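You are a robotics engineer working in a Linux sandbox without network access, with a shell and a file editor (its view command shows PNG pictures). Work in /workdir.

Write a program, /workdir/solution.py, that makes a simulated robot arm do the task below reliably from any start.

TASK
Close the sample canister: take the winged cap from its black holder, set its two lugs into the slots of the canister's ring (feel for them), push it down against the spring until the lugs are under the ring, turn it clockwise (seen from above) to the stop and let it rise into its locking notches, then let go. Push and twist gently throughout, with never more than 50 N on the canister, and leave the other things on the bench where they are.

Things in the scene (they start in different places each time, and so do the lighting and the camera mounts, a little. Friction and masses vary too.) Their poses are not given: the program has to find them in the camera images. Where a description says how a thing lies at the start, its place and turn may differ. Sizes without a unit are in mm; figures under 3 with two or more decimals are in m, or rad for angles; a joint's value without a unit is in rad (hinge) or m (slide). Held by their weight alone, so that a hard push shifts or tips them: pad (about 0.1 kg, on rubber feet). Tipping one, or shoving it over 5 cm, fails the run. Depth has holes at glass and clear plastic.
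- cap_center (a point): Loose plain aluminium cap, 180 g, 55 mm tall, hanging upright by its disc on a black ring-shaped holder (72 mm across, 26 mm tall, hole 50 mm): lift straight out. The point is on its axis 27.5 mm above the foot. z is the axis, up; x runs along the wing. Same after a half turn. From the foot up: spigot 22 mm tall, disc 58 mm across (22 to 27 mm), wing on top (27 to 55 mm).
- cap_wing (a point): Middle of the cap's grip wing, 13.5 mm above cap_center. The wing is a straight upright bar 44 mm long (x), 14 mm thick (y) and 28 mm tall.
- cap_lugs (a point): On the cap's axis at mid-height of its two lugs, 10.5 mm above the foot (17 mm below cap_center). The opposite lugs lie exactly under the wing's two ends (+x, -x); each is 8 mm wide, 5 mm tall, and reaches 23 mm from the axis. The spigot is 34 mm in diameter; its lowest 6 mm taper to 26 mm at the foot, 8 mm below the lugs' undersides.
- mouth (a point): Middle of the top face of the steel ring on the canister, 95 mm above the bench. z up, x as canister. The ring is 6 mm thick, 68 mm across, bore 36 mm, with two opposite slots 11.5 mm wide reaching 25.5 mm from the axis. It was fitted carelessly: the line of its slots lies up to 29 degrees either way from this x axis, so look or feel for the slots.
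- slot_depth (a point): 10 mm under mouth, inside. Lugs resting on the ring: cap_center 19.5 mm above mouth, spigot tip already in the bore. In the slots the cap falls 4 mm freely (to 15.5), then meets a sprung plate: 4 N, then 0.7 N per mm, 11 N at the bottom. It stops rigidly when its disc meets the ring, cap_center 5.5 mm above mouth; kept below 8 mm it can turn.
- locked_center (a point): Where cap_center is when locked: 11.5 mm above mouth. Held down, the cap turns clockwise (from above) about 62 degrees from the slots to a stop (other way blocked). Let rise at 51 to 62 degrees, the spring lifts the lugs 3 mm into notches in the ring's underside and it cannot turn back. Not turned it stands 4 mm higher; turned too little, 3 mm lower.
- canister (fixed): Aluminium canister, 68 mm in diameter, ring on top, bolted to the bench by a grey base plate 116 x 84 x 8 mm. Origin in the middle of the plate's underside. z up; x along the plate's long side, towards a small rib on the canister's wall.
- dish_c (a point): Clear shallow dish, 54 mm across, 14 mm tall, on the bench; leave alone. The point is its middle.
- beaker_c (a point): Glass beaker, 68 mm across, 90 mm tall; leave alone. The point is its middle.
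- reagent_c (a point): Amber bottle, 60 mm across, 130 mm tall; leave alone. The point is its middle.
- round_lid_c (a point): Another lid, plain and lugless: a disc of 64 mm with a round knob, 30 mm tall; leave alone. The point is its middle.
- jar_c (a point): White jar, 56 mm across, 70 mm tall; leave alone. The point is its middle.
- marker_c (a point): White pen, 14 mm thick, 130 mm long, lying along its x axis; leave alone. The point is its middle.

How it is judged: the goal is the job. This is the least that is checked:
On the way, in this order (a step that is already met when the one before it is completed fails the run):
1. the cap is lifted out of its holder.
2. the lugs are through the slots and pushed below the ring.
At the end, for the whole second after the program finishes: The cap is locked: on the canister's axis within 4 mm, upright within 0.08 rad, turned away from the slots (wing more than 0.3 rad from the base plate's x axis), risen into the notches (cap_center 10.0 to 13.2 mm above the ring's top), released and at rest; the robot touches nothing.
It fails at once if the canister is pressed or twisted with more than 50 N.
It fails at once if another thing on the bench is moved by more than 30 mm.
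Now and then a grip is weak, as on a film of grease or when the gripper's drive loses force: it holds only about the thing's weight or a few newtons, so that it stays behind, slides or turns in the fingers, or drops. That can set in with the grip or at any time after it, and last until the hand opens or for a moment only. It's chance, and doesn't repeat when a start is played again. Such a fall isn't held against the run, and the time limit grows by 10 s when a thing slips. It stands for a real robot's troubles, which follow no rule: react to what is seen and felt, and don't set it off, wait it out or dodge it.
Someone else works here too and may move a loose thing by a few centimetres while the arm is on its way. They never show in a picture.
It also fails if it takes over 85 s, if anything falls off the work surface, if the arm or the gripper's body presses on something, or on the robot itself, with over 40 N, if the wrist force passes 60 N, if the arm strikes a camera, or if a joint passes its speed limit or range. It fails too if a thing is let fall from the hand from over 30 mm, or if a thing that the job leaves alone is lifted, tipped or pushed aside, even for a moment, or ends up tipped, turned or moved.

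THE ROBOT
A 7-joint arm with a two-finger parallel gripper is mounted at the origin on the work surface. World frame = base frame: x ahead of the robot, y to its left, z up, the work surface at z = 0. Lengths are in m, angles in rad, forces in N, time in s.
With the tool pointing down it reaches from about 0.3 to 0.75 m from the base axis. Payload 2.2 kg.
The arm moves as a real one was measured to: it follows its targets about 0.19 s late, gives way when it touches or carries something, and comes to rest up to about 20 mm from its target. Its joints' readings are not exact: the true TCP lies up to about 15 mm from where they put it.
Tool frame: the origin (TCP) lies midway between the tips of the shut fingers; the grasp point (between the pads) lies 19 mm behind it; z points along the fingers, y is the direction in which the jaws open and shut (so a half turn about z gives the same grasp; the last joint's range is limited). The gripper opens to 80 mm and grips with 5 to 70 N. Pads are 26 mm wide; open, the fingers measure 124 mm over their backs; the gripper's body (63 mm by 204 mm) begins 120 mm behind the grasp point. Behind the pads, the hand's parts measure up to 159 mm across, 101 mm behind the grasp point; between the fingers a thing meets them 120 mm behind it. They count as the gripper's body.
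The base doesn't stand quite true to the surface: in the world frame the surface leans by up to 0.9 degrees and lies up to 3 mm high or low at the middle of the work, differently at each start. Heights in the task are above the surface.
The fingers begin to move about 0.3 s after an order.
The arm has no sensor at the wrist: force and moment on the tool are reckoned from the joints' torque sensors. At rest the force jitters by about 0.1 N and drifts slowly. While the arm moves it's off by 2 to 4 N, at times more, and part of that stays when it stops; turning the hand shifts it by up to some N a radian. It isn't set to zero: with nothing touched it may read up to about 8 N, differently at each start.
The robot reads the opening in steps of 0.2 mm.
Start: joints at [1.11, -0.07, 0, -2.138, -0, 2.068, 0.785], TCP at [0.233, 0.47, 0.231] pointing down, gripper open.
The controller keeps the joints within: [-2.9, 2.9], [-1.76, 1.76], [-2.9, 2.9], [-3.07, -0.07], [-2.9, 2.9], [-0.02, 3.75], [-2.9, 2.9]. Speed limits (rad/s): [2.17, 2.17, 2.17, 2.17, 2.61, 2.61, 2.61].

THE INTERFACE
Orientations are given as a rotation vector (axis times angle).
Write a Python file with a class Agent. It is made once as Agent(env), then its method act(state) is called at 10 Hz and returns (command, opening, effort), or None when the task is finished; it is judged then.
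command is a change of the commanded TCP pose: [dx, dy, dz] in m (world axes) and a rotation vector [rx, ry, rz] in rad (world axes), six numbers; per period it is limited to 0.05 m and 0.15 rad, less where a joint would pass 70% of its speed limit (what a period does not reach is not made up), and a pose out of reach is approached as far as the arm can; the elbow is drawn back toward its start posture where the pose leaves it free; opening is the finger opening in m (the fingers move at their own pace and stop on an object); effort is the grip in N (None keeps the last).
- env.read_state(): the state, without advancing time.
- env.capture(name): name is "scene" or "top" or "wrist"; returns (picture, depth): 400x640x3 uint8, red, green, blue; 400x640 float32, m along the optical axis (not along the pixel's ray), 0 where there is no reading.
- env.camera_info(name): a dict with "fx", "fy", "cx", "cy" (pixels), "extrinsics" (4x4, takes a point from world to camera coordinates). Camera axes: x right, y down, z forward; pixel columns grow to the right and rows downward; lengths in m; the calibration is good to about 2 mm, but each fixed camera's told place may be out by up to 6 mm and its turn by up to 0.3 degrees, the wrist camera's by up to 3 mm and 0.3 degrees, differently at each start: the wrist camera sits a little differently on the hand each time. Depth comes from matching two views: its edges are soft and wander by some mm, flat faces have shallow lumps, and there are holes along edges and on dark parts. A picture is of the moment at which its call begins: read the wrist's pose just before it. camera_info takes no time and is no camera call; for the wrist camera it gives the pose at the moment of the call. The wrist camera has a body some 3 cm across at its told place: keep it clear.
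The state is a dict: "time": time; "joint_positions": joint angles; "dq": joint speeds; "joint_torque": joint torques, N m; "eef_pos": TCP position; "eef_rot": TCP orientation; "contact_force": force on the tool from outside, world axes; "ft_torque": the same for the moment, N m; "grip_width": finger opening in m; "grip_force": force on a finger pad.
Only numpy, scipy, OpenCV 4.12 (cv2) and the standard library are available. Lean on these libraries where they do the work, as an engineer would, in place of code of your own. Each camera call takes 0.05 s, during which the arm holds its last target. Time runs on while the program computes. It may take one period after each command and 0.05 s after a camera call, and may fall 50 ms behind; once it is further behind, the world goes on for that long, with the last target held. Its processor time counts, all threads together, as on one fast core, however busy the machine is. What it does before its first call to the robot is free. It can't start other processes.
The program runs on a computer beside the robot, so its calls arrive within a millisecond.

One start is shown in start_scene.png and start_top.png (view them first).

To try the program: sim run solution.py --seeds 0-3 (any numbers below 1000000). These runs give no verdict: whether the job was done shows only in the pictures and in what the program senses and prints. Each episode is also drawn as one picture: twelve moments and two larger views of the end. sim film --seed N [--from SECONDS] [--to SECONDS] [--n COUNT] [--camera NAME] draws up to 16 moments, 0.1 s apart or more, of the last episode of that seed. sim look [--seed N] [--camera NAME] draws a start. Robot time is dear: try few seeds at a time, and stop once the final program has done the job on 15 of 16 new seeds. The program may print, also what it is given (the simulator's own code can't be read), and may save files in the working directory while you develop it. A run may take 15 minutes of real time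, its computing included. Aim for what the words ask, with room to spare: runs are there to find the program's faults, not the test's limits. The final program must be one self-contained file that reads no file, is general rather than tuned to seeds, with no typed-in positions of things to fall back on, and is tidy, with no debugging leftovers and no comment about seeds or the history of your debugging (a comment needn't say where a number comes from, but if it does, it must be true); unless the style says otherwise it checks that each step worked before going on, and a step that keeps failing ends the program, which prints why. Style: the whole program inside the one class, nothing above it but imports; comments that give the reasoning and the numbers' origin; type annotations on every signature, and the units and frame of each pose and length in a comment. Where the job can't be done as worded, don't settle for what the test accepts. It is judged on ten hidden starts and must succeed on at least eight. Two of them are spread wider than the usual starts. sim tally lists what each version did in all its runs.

View /workdir/start_scene.png

View /workdir/start_top.png

```bash
cd /workdir; ls -la; sim --help; sim run --help; sim film --help; sim look --help; nproc; python3 -c "import numpy, scipy, cv2; print(numpy.__version__, scipy.__version__, cv2.__version__)"
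```

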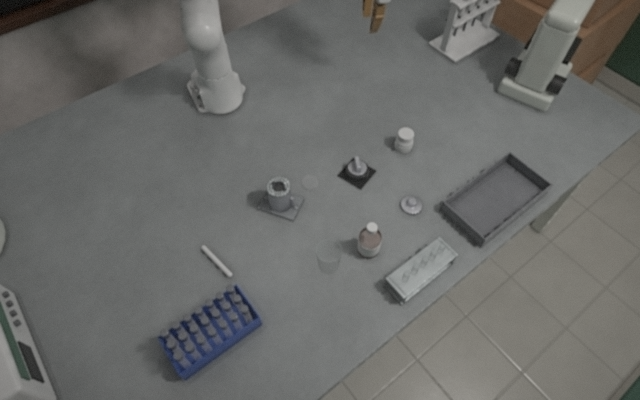

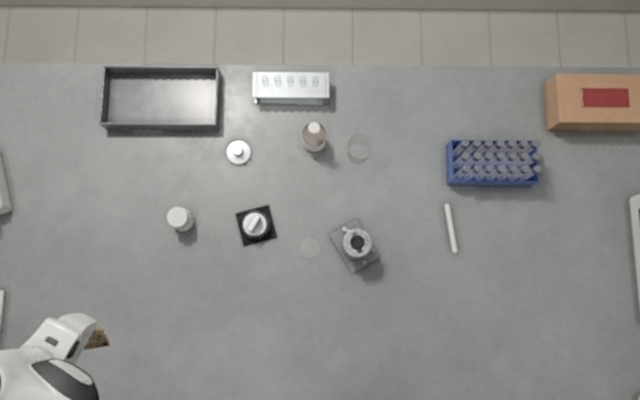

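```text
total 580
drwxr-xr-x  3 agent agent   4096 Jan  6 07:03 .
drwxr-xr-x 23 root  root    4096 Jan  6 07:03 ..
drwxr-xr-x  2 agent agent   4096 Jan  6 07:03 pics
-rw-r--r--  1 agent agent 301436 Jan  1  1970 start_scene.png
-rw-r--r--  1 agent agent 275575 Jan  1  1970 start_top.png
usage: sim [-h] {run,look,film,tally} ...

positional arguments:
  {run,look,film,tally}

options:
  -h, --help            show this help message and exit
usage: sim run [-h] [--seeds SEEDS] [--film] program

positional arguments:
  program

options:
  -h, --help     show this help message and exit
  --seeds SEEDS
  --film
usage: sim film [-h] [--seed SEED] [--from START] [--to STOP] [--n N]
                [--camera CAMERA]

options:
  -h, --help       show this help message and exit
  --seed SEED
  --from START
  --to STOP
  --n N
  --camera CAMERA
usage: sim look [-h] [--seed SEED] [--camera CAMERA]

options:
  -h, --help       show this help message and exit
  --seed SEED
  --camera CAMERA
4
2.3.5 1.16.1 4.12.0
```

```bash
cd /workdir; for s in 1 2 3 4 5 6; do sim look --seed $s --camera top; done; sim look --seed 1 --camera wrist; ls pics
mkdir -p data dev
cat > dev/probe0.py <<'E'
import numpy as np, pickle, time
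class Agent:
    def __init__(s, env):
        s.env=env
    def act(s, st):
        d={'st':st}
        for n in ('top','scene','wrist'):
            d[n]=(s.env.camera_info(n),)+tuple(s.env.capture(n))
            print(n,d[n][0])
        print(st)
        pickle.dump(d,open('/workdir/data/p0_%d.pkl'%int(time.time()*1000),'wb'))
        return None
E
sim run dev/probe0.py --seeds 0-1; ls data
```

```text
picture: /workdir/pics/look_1.png
picture: /workdir/pics/look_2.png
picture: /workdir/pics/look_3.png
picture: /workdir/pics/look_4.png
picture: /workdir/pics/look_5.png
picture: /workdir/pics/look_6.png
picture: /workdir/pics/look_7.png
look_1.png
look_2.png
look_3.png
look_4.png
look_5.png
look_6.png
look_7.png
seed 0: ran (1.45 s)
  peaks (forces smoothed over 0.04 s; joint_speed as a share of its limit): {'wrist_N': 0.05, 'joint_speed': 0.0}
  printed:
    top {'fx': 532.563235093973, 'fy': 532.563235093973, 'cx': 317.06108661664285, 'cy': 202.8598145404474, 'extrinsics': array([[-0.00730804, -0.99994944, -0.00690755,  0.00642992],
           [-0.98580637,  0.00836297, -0.16767785,  0.59867182],
           [ 0.16772714,  0.00558411, -0.98581764,  1.25747911],
           [ 0.        ,  0.        ,  0.        ,  1.        ]])}
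    scene {'fx': 446.47347837228017, 'fy': 446.47347837228017, 'cx': 322.6268858980031, 'cy': 194.00735399089652, 'extrinsics': array([[ 0.63178915,  0.77509737,  0.00815722, -0.37936508],
           [ 0.64108616, -0.51658203, -0.56758395, -0.31222871],
           [-0.43571896,  0.36382287, -0.82327511,  1.58366832],
           [ 0.        ,  0.        ,  0.        ,  1.        ]])}
    wrist {'fx': 430.1101583457232, 'fy': 430.1101583457232, 'cx': 319.23596679243207, 'cy': 202.00873554332406, 'extrinsics': array([[ 8.95954456e-01, -4.44145791e-01,  3.59077667e-04,
             1.69540618e-02],
           [-4.32887232e-01, -8.73061643e-01,  2.24437102e-01,
             4.81968477e-01],
           [-9.93692974e-02, -2.01240862e-01, -9.74488511e-01,
             5.36660040e-01],
           [ 0.00000000e+00,  0.00000000e+00,  0.00000000e+00,
             1.00000000e+00]])}
    {'time': 0.0, 'joint_positions': array([ 1.10999204e+00, -6.66690649e-02,  3.90763518e-05, -2.13762377e+00,
           -2.33057647e-05,  2.06793709e+00,  7.85038556e-01]), 'dq': array([-0.00333068, -0.00147883, -0.00286766,  0.00016602,  0.00149031,
            0.00505414,  0.00047268]), 'joint_torque': array([  0.44881522, -29.66454674,   0.38609911,  23.0956379 ,
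             0.78414041,   2.08958855,  -0.1417806 ]), 'eef_pos': array([0.23337053, 0.47011102, 0.2294715 ]), 'eef_rot': array([ 2.66866764,  1.6545964 , -0.00400734]), 'contact_force': array([ 1.68688673,  1.41269029, -2.24955056]), 'ft_torque': array([ 0.16728433, -0.37983421, -0.11451033]), 'grip_force': 0.0, 'grip_width': 0.080422}
seed 1: ran (1.45 s)
  peaks (forces smoothed over 0.04 s; joint_speed as a share of its limit): {'wrist_N': 0.03, 'joint_speed': 0.0}
  printed:
    top {'fx': 532.563235093973, 'fy': 532.563235093973, 'cx': 317.06108661664285, 'cy': 202.8598145404474, 'extrinsics': array([[-1.99353050e-02, -9.99794731e-01, -3.61667760e-03,
             2.97416579e-02],
           [-9.86382452e-01,  2.02582909e-02, -1.63215378e-01,
             5.94993007e-01],
           [ 1.63255143e-01,  3.13678967e-04, -9.86583833e-01,
             1.28101819e+00],
           [ 0.00000000e+00,  0.00000000e+00,  0.00000000e+00,
             1.00000000e+00]])}
    scene {'fx': 446.47347837228017, 'fy': 446.47347837228017, 'cx': 322.6268858980031, 'cy': 194.00735399089652, 'extrinsics': array([[ 0.65104072,  0.75903964, -0.00219033, -0.39866773],
           [ 0.61020759, -0.52509689, -0.59322842, -0.29369955],
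           [-0.45143402,  0.3848793 , -0.80503121,  1.56640647],
           [ 0.        ,  0.        ,  0.        ,  1.        ]])}
    wrist {'fx': 430.1101583457232, 'fy': 430.1101583457232, 'cx': 319.23596679243207, 'cy': 202.00873554332406, 'extrinsics': array([[ 8.95970056e-01, -4.44114317e-01,  3.61995594e-04,
             1.69512157e-02],
           [-4.32856015e-01, -8.73074260e-01,  2.24448229e-01,
             4.81968378e-01],
           [-9.93646228e-02, -2.01255584e-01, -9.74485947e-01,
             5.36657534e-01],
           [ 0.00000000e+00,  0.00000000e+00,  0.00000000e+00,
             1.00000000e+00]])}
    {'time': 0.0, 'joint_positions': array([ 1.11004670e+00, -6.66215788e-02,  8.38665563e-06, -2.13764405e+00,
           -1.92806507e-05,  2.06801154e+00,  7.84989495e-01]), 'dq': array([-0.00286949, -0.00055469,  0.00333014,  0.00255506,  0.00181949,
            0.00272187,  0.00151532]), 'joint_torque': array([  0.27625699, -28.41428557,   0.22880639,  23.88244961,
             0.56862644,   2.90787318,  -0.1626717 ]), 'eef_pos': array([0.23336254, 0.47012587, 0.22944366]), 'eef_rot': array([ 2.66861581,  1.65469574, -0.00400308]), 'contact_force': array([-0.29507375, -2.65117165, -0.61527139]), 'ft_torque': array([-0.10486946,  0.02873508, -0.1262859 ]), 'grip_force': 0.0, 'grip_width': 0.080422}
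2 run
p0_1799219052149.pkl
p0_1799219052916.pkl
```

```bash
cd /workdir; python3 -c "
import cv2,numpy as np,pickle,glob
ims=[cv2.imread('pics/look_%d.png'%i) for i in range(1,7)]
print(ims[0].shape)
cv2.imwrite('data/m.png',np.vstack([np.hstack(ims[i:i+2]) for i in (0,2,4)]))
d=pickle.load(open(sorted(glob.glob('data/p0*'))[0],'rb'))
rows=[]
for n in ('top','scene','wrist'):
    c,im,dp=d[n]
    v,u=np.mgrid[:400,:640]
    P=np.stack([(u-c['cx'])/c['fx']*dp,(v-c['cy'])/c['fy']*dp,dp],-1)
    T=np.linalg.inv(c['extrinsics']);W=P@T[:3,:3].T+T[:3,3]
    h=cv2.applyColorMap(np.clip((W[...,2]+.02)/.15*255,0,255).astype('u1'),cv2.COLORMAP_TURBO);h[dp==0]=0
    rows.append(np.hstack([im[...,::-1],h]))
cv2.imwrite('data/d.png',np.vstack(rows))
"; ls pics
```

View /workdir/data/m.png

View /workdir/data/d.png

```text
(400, 640, 3)
look_1.png
look_2.png
look_3.png
look_4.png
look_5.png
look_6.png
look_7.png
```

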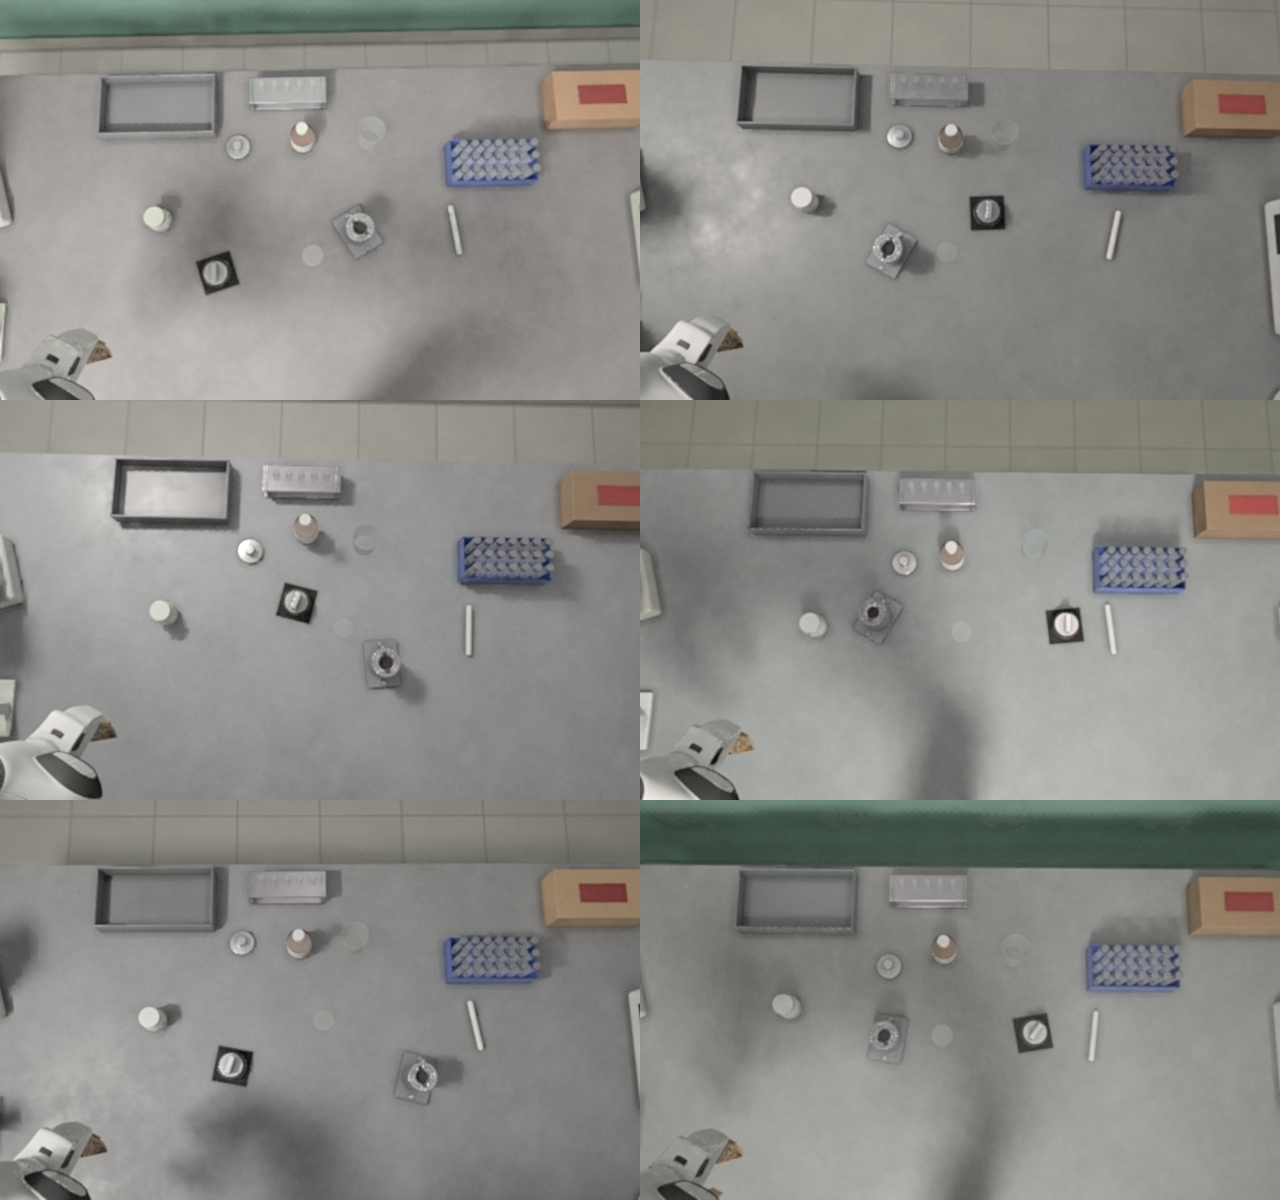

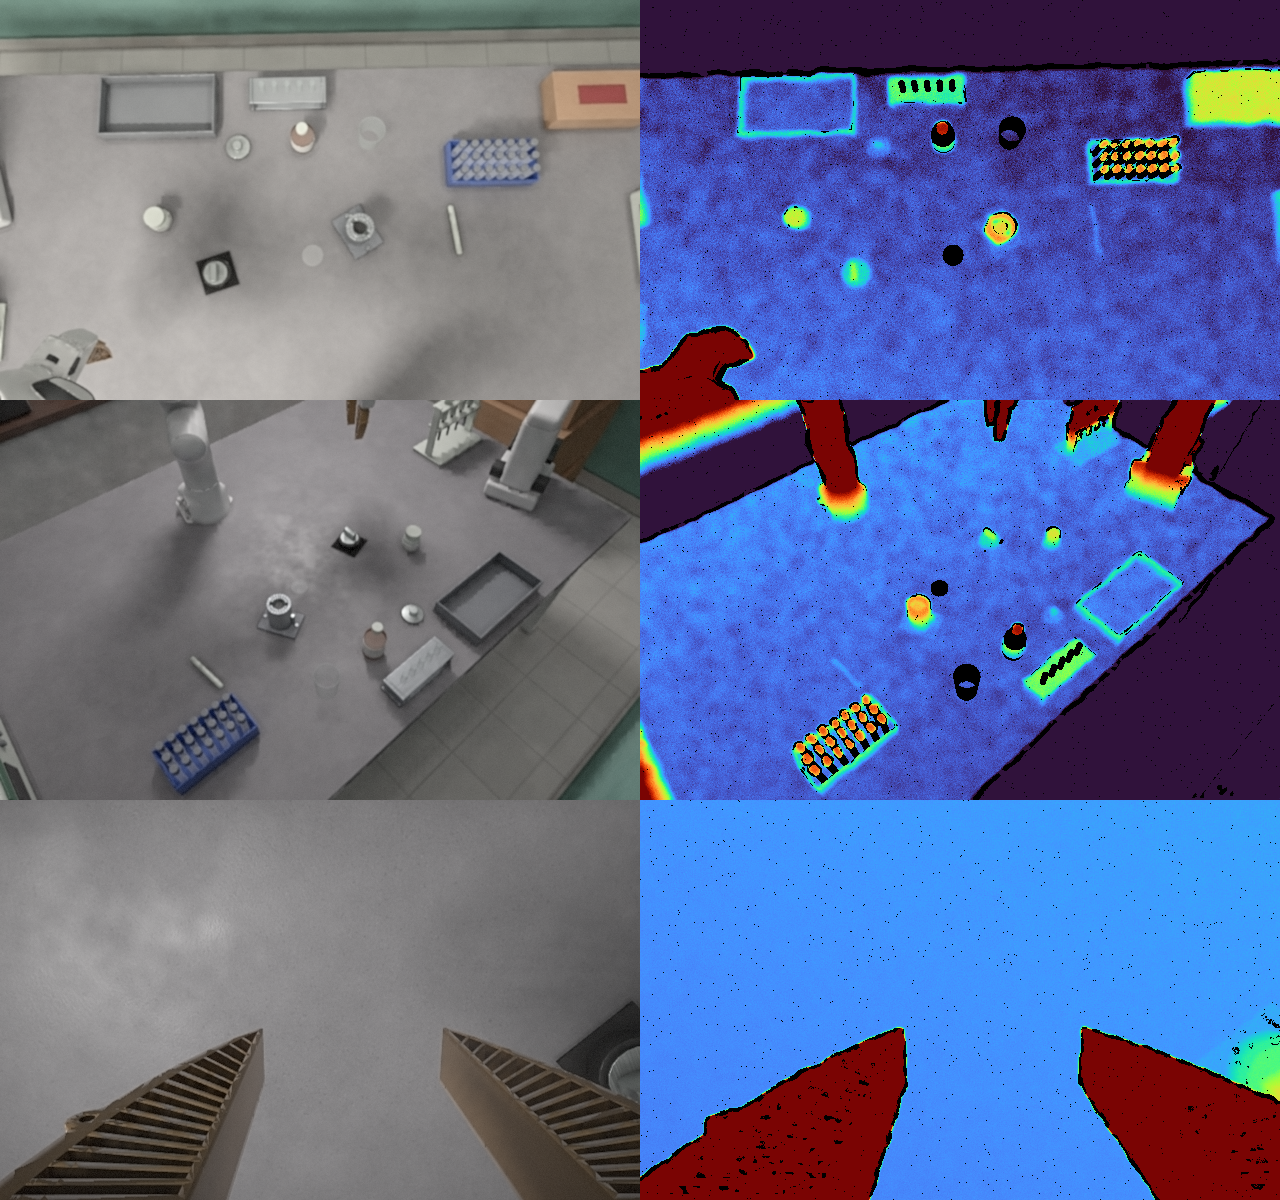

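```bash
cd /workdir; cat > dev/probe1.py <<'E'
import numpy as np, pickle, time, cv2
from scipy.spatial.transform import Rotation as Rot
class Agent:
    def __init__(s, env):
        s.env=env; s.g=s.run(); s.log=[]; s.pics=[]; s.open=0.08
    def act(s, st):
        s.st=st
        if not hasattr(s,'cp'):
            s.cp=st['eef_pos'].copy(); s.cR=Rot.from_rotvec(st['eef_rot'])
        try: c=next(s.g)
        except StopIteration:
            pickle.dump((s.log,s.pics),open('/workdir/data/p1.pkl','wb')); return None
        s.cp=s.cp+c[:3]; s.cR=Rot.from_rotvec(c[3:])*s.cR
        s.log.append(dict(st,cp=s.cp.copy(),cR=s.cR.as_rotvec()))
        return c,s.open,40
    def snap(s,n):
        st=s.env.read_state(); c=s.env.camera_info(n); im,dp=s.env.capture(n); s.pics.append((n,st,c,im,dp)); return c,im,dp
    def go(s,p,yaw,T,wait=10):
        R=Rot.from_euler('z',yaw)*Rot.from_euler('x',np.pi)
        d=np.r_[np.array(p)-s.cp,(R*s.cR.inv()).as_rotvec()]
        n=int(T*10); u=np.linspace(0,1,n+1); u=u*u*(3-2*u)
        for k in np.diff(u): yield d*k
        for k in range(wait): yield np.zeros(6)
        print(round(s.st['time'],1),np.round((s.st['eef_pos']-s.cp)*1000,1),np.round(np.degrees((Rot.from_rotvec(s.st['eef_rot'])*s.cR.inv()).as_rotvec()),2),s.st['contact_force'].round(1))
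    def run(s):
        c,im,dp=s.snap('top')
        T=np.linalg.inv(c['extrinsics'])
        def w(u,v,z):
            r=T[:3,:3]@[(u-c['cx'])/c['fx'],(v-c['cy'])/c['fy'],1]; return T[:3,3]+r*(z-T[2,3])/r[2]
        can=w(360,227,.095); cap=w(215,272,.045); print(can,cap)
        yield from s.go(can+[0,0,.10],0,2.5); s.snap('wrist')
        yield from s.go(can+[0,0,.04],0,1); s.snap('wrist')
        for k in range(4):
            yield from s.go(s.cp+[.002,0,0],0,.1,5)
        for k in range(6):
            yield from s.go(s.cp+[-.002,0,0],0,.1,5)
        s.snap('wrist')
        yield from s.go(can+[0,0,.04],-1,1.5); s.snap('wrist')
        yield from s.go(can+[0,0,.04],1,2.5); s.snap('wrist')
        yield from s.go(cap+[0,0,.12],0,2); s.snap('wrist')
        yield from s.go(cap+[0,0,.05],0,1); s.snap('wrist')
        s.open=0.03
        yield from s.go(cap+[0,0,.05],0,.5); s.snap('wrist')
        s.open=0.0
        yield from s.go(cap+[0,0,.05],0,.5); s.snap('wrist')
E
sim run dev/probe1.py --seeds 1
python3 -c "
import cv2,numpy as np,pickle
log,pics=pickle.load(open('data/p1.pkl','rb'))
rows=[]
for n,st,c,im,dp in pics[1:]:
    v,u=np.mgrid[:400,:640]
    P=np.stack([(u-c['cx'])/c['fx']*dp,(v-c['cy'])/c['fy']*dp,dp],-1)
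    T=np.linalg.inv(c['extrinsics']);W=P@T[:3,:3].T+T[:3,3]
    h=cv2.applyColorMap(np.clip((W[...,2]+.02)/.15*255,0,255).astype('u1'),cv2.COLORMAP_TURBO);h[dp==0]=0
    rows.append(np.hstack([im[...,::-1],h]))
cv2.imwrite('data/d.png',np.vstack([rows[i] for i in (0,1,3)]))
cv2.imwrite('data/e.png',np.vstack([rows[i] for i in (5,6,8)]))
"
```

View /workdir/data/d.png

View /workdir/data/e.png

```text
seed 1: ran (27.3 s)
  peaks (forces smoothed over 0.04 s; joint_speed as a share of its limit): {'wrist_N': 1.09, 'joint_speed': 0.49}
  printed:
    [ 0.52725139 -0.08379572  0.095     ] [0.42933966 0.27151222 0.045     ]
    3.5 [-7.3 -0.7 -1.5] [-0.81  0.45 -0.33] [-4.9 -0.9 -1.2]
    5.6 [-3.5 -1.1  0.2] [-0.74  1.14 -0.5 ] [-4.3 -1.8  0.5]
    6.2 [-5.1 -0.4  0.1] [-0.62  1.07 -0.47] [-5.  -1.9  0.6]
    6.8 [-6.7  0.2  0.1] [-0.52  1.   -0.44] [-4.7 -1.7  0.4]
    7.5 [-8.3  0.7  0. ] [-0.44  0.94 -0.41] [-4.8 -2.2  0.4]
    8.1 [-9.7  1.1 -0.2] [-0.39  0.89 -0.38] [-4.4 -2.4  0.8]
    8.7 [-7.7  0.9 -0.2] [-0.33  0.89 -0.42] [-4.5 -2.4  0.9]
    9.2 [-5.7  0.8 -0.2] [-0.29  0.88 -0.44] [-4.5 -2.3  0.9]
    9.8 [-3.8  0.6 -0.3] [-0.26  0.88 -0.48] [-4.6 -2.2  1.1]
    10.4 [-1.8  0.4 -0.3] [-0.23  0.88 -0.51] [-4.2 -2.2  1.1]
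    11.1 [-0.4  0.3 -0.7] [-0.2   0.94 -0.54] [-3.6 -2.2  1.1]
    11.7 [ 0.1  0.3 -2. ] [-0.16  1.1  -0.57] [-3.  -2.8  0.9]
    14.2 [-4.1 -1.2 -1.9] [-0.13  1.1   1.12] [-4.7  1.2  0.5]
    17.8 [-3.7  1.1 -2. ] [ 0.07  1.06 -0.79] [-1.3 -2.2  0. ]
    20.8 [-1.1 -1.9 -2.7] [ 0.26 -0.98  1.13] [-3.8 -4.  -1. ]
    22.9 [-4.1 -1.1 -0.4] [-0.29  1.18  0.89] [-3.7 -2.1 -0.1]
    24.4 [-3.7 -1.6 -0.5] [-0.46  1.08  0.91] [-3.7 -1.6 -0. ]
    25.9 [-3.6 -2.  -0.6] [-0.56  1.02  0.92] [-3.4 -1.3  0.1]
seed 1 drawn, picture: /workdir/pics/film_3_1.png
1 run
```

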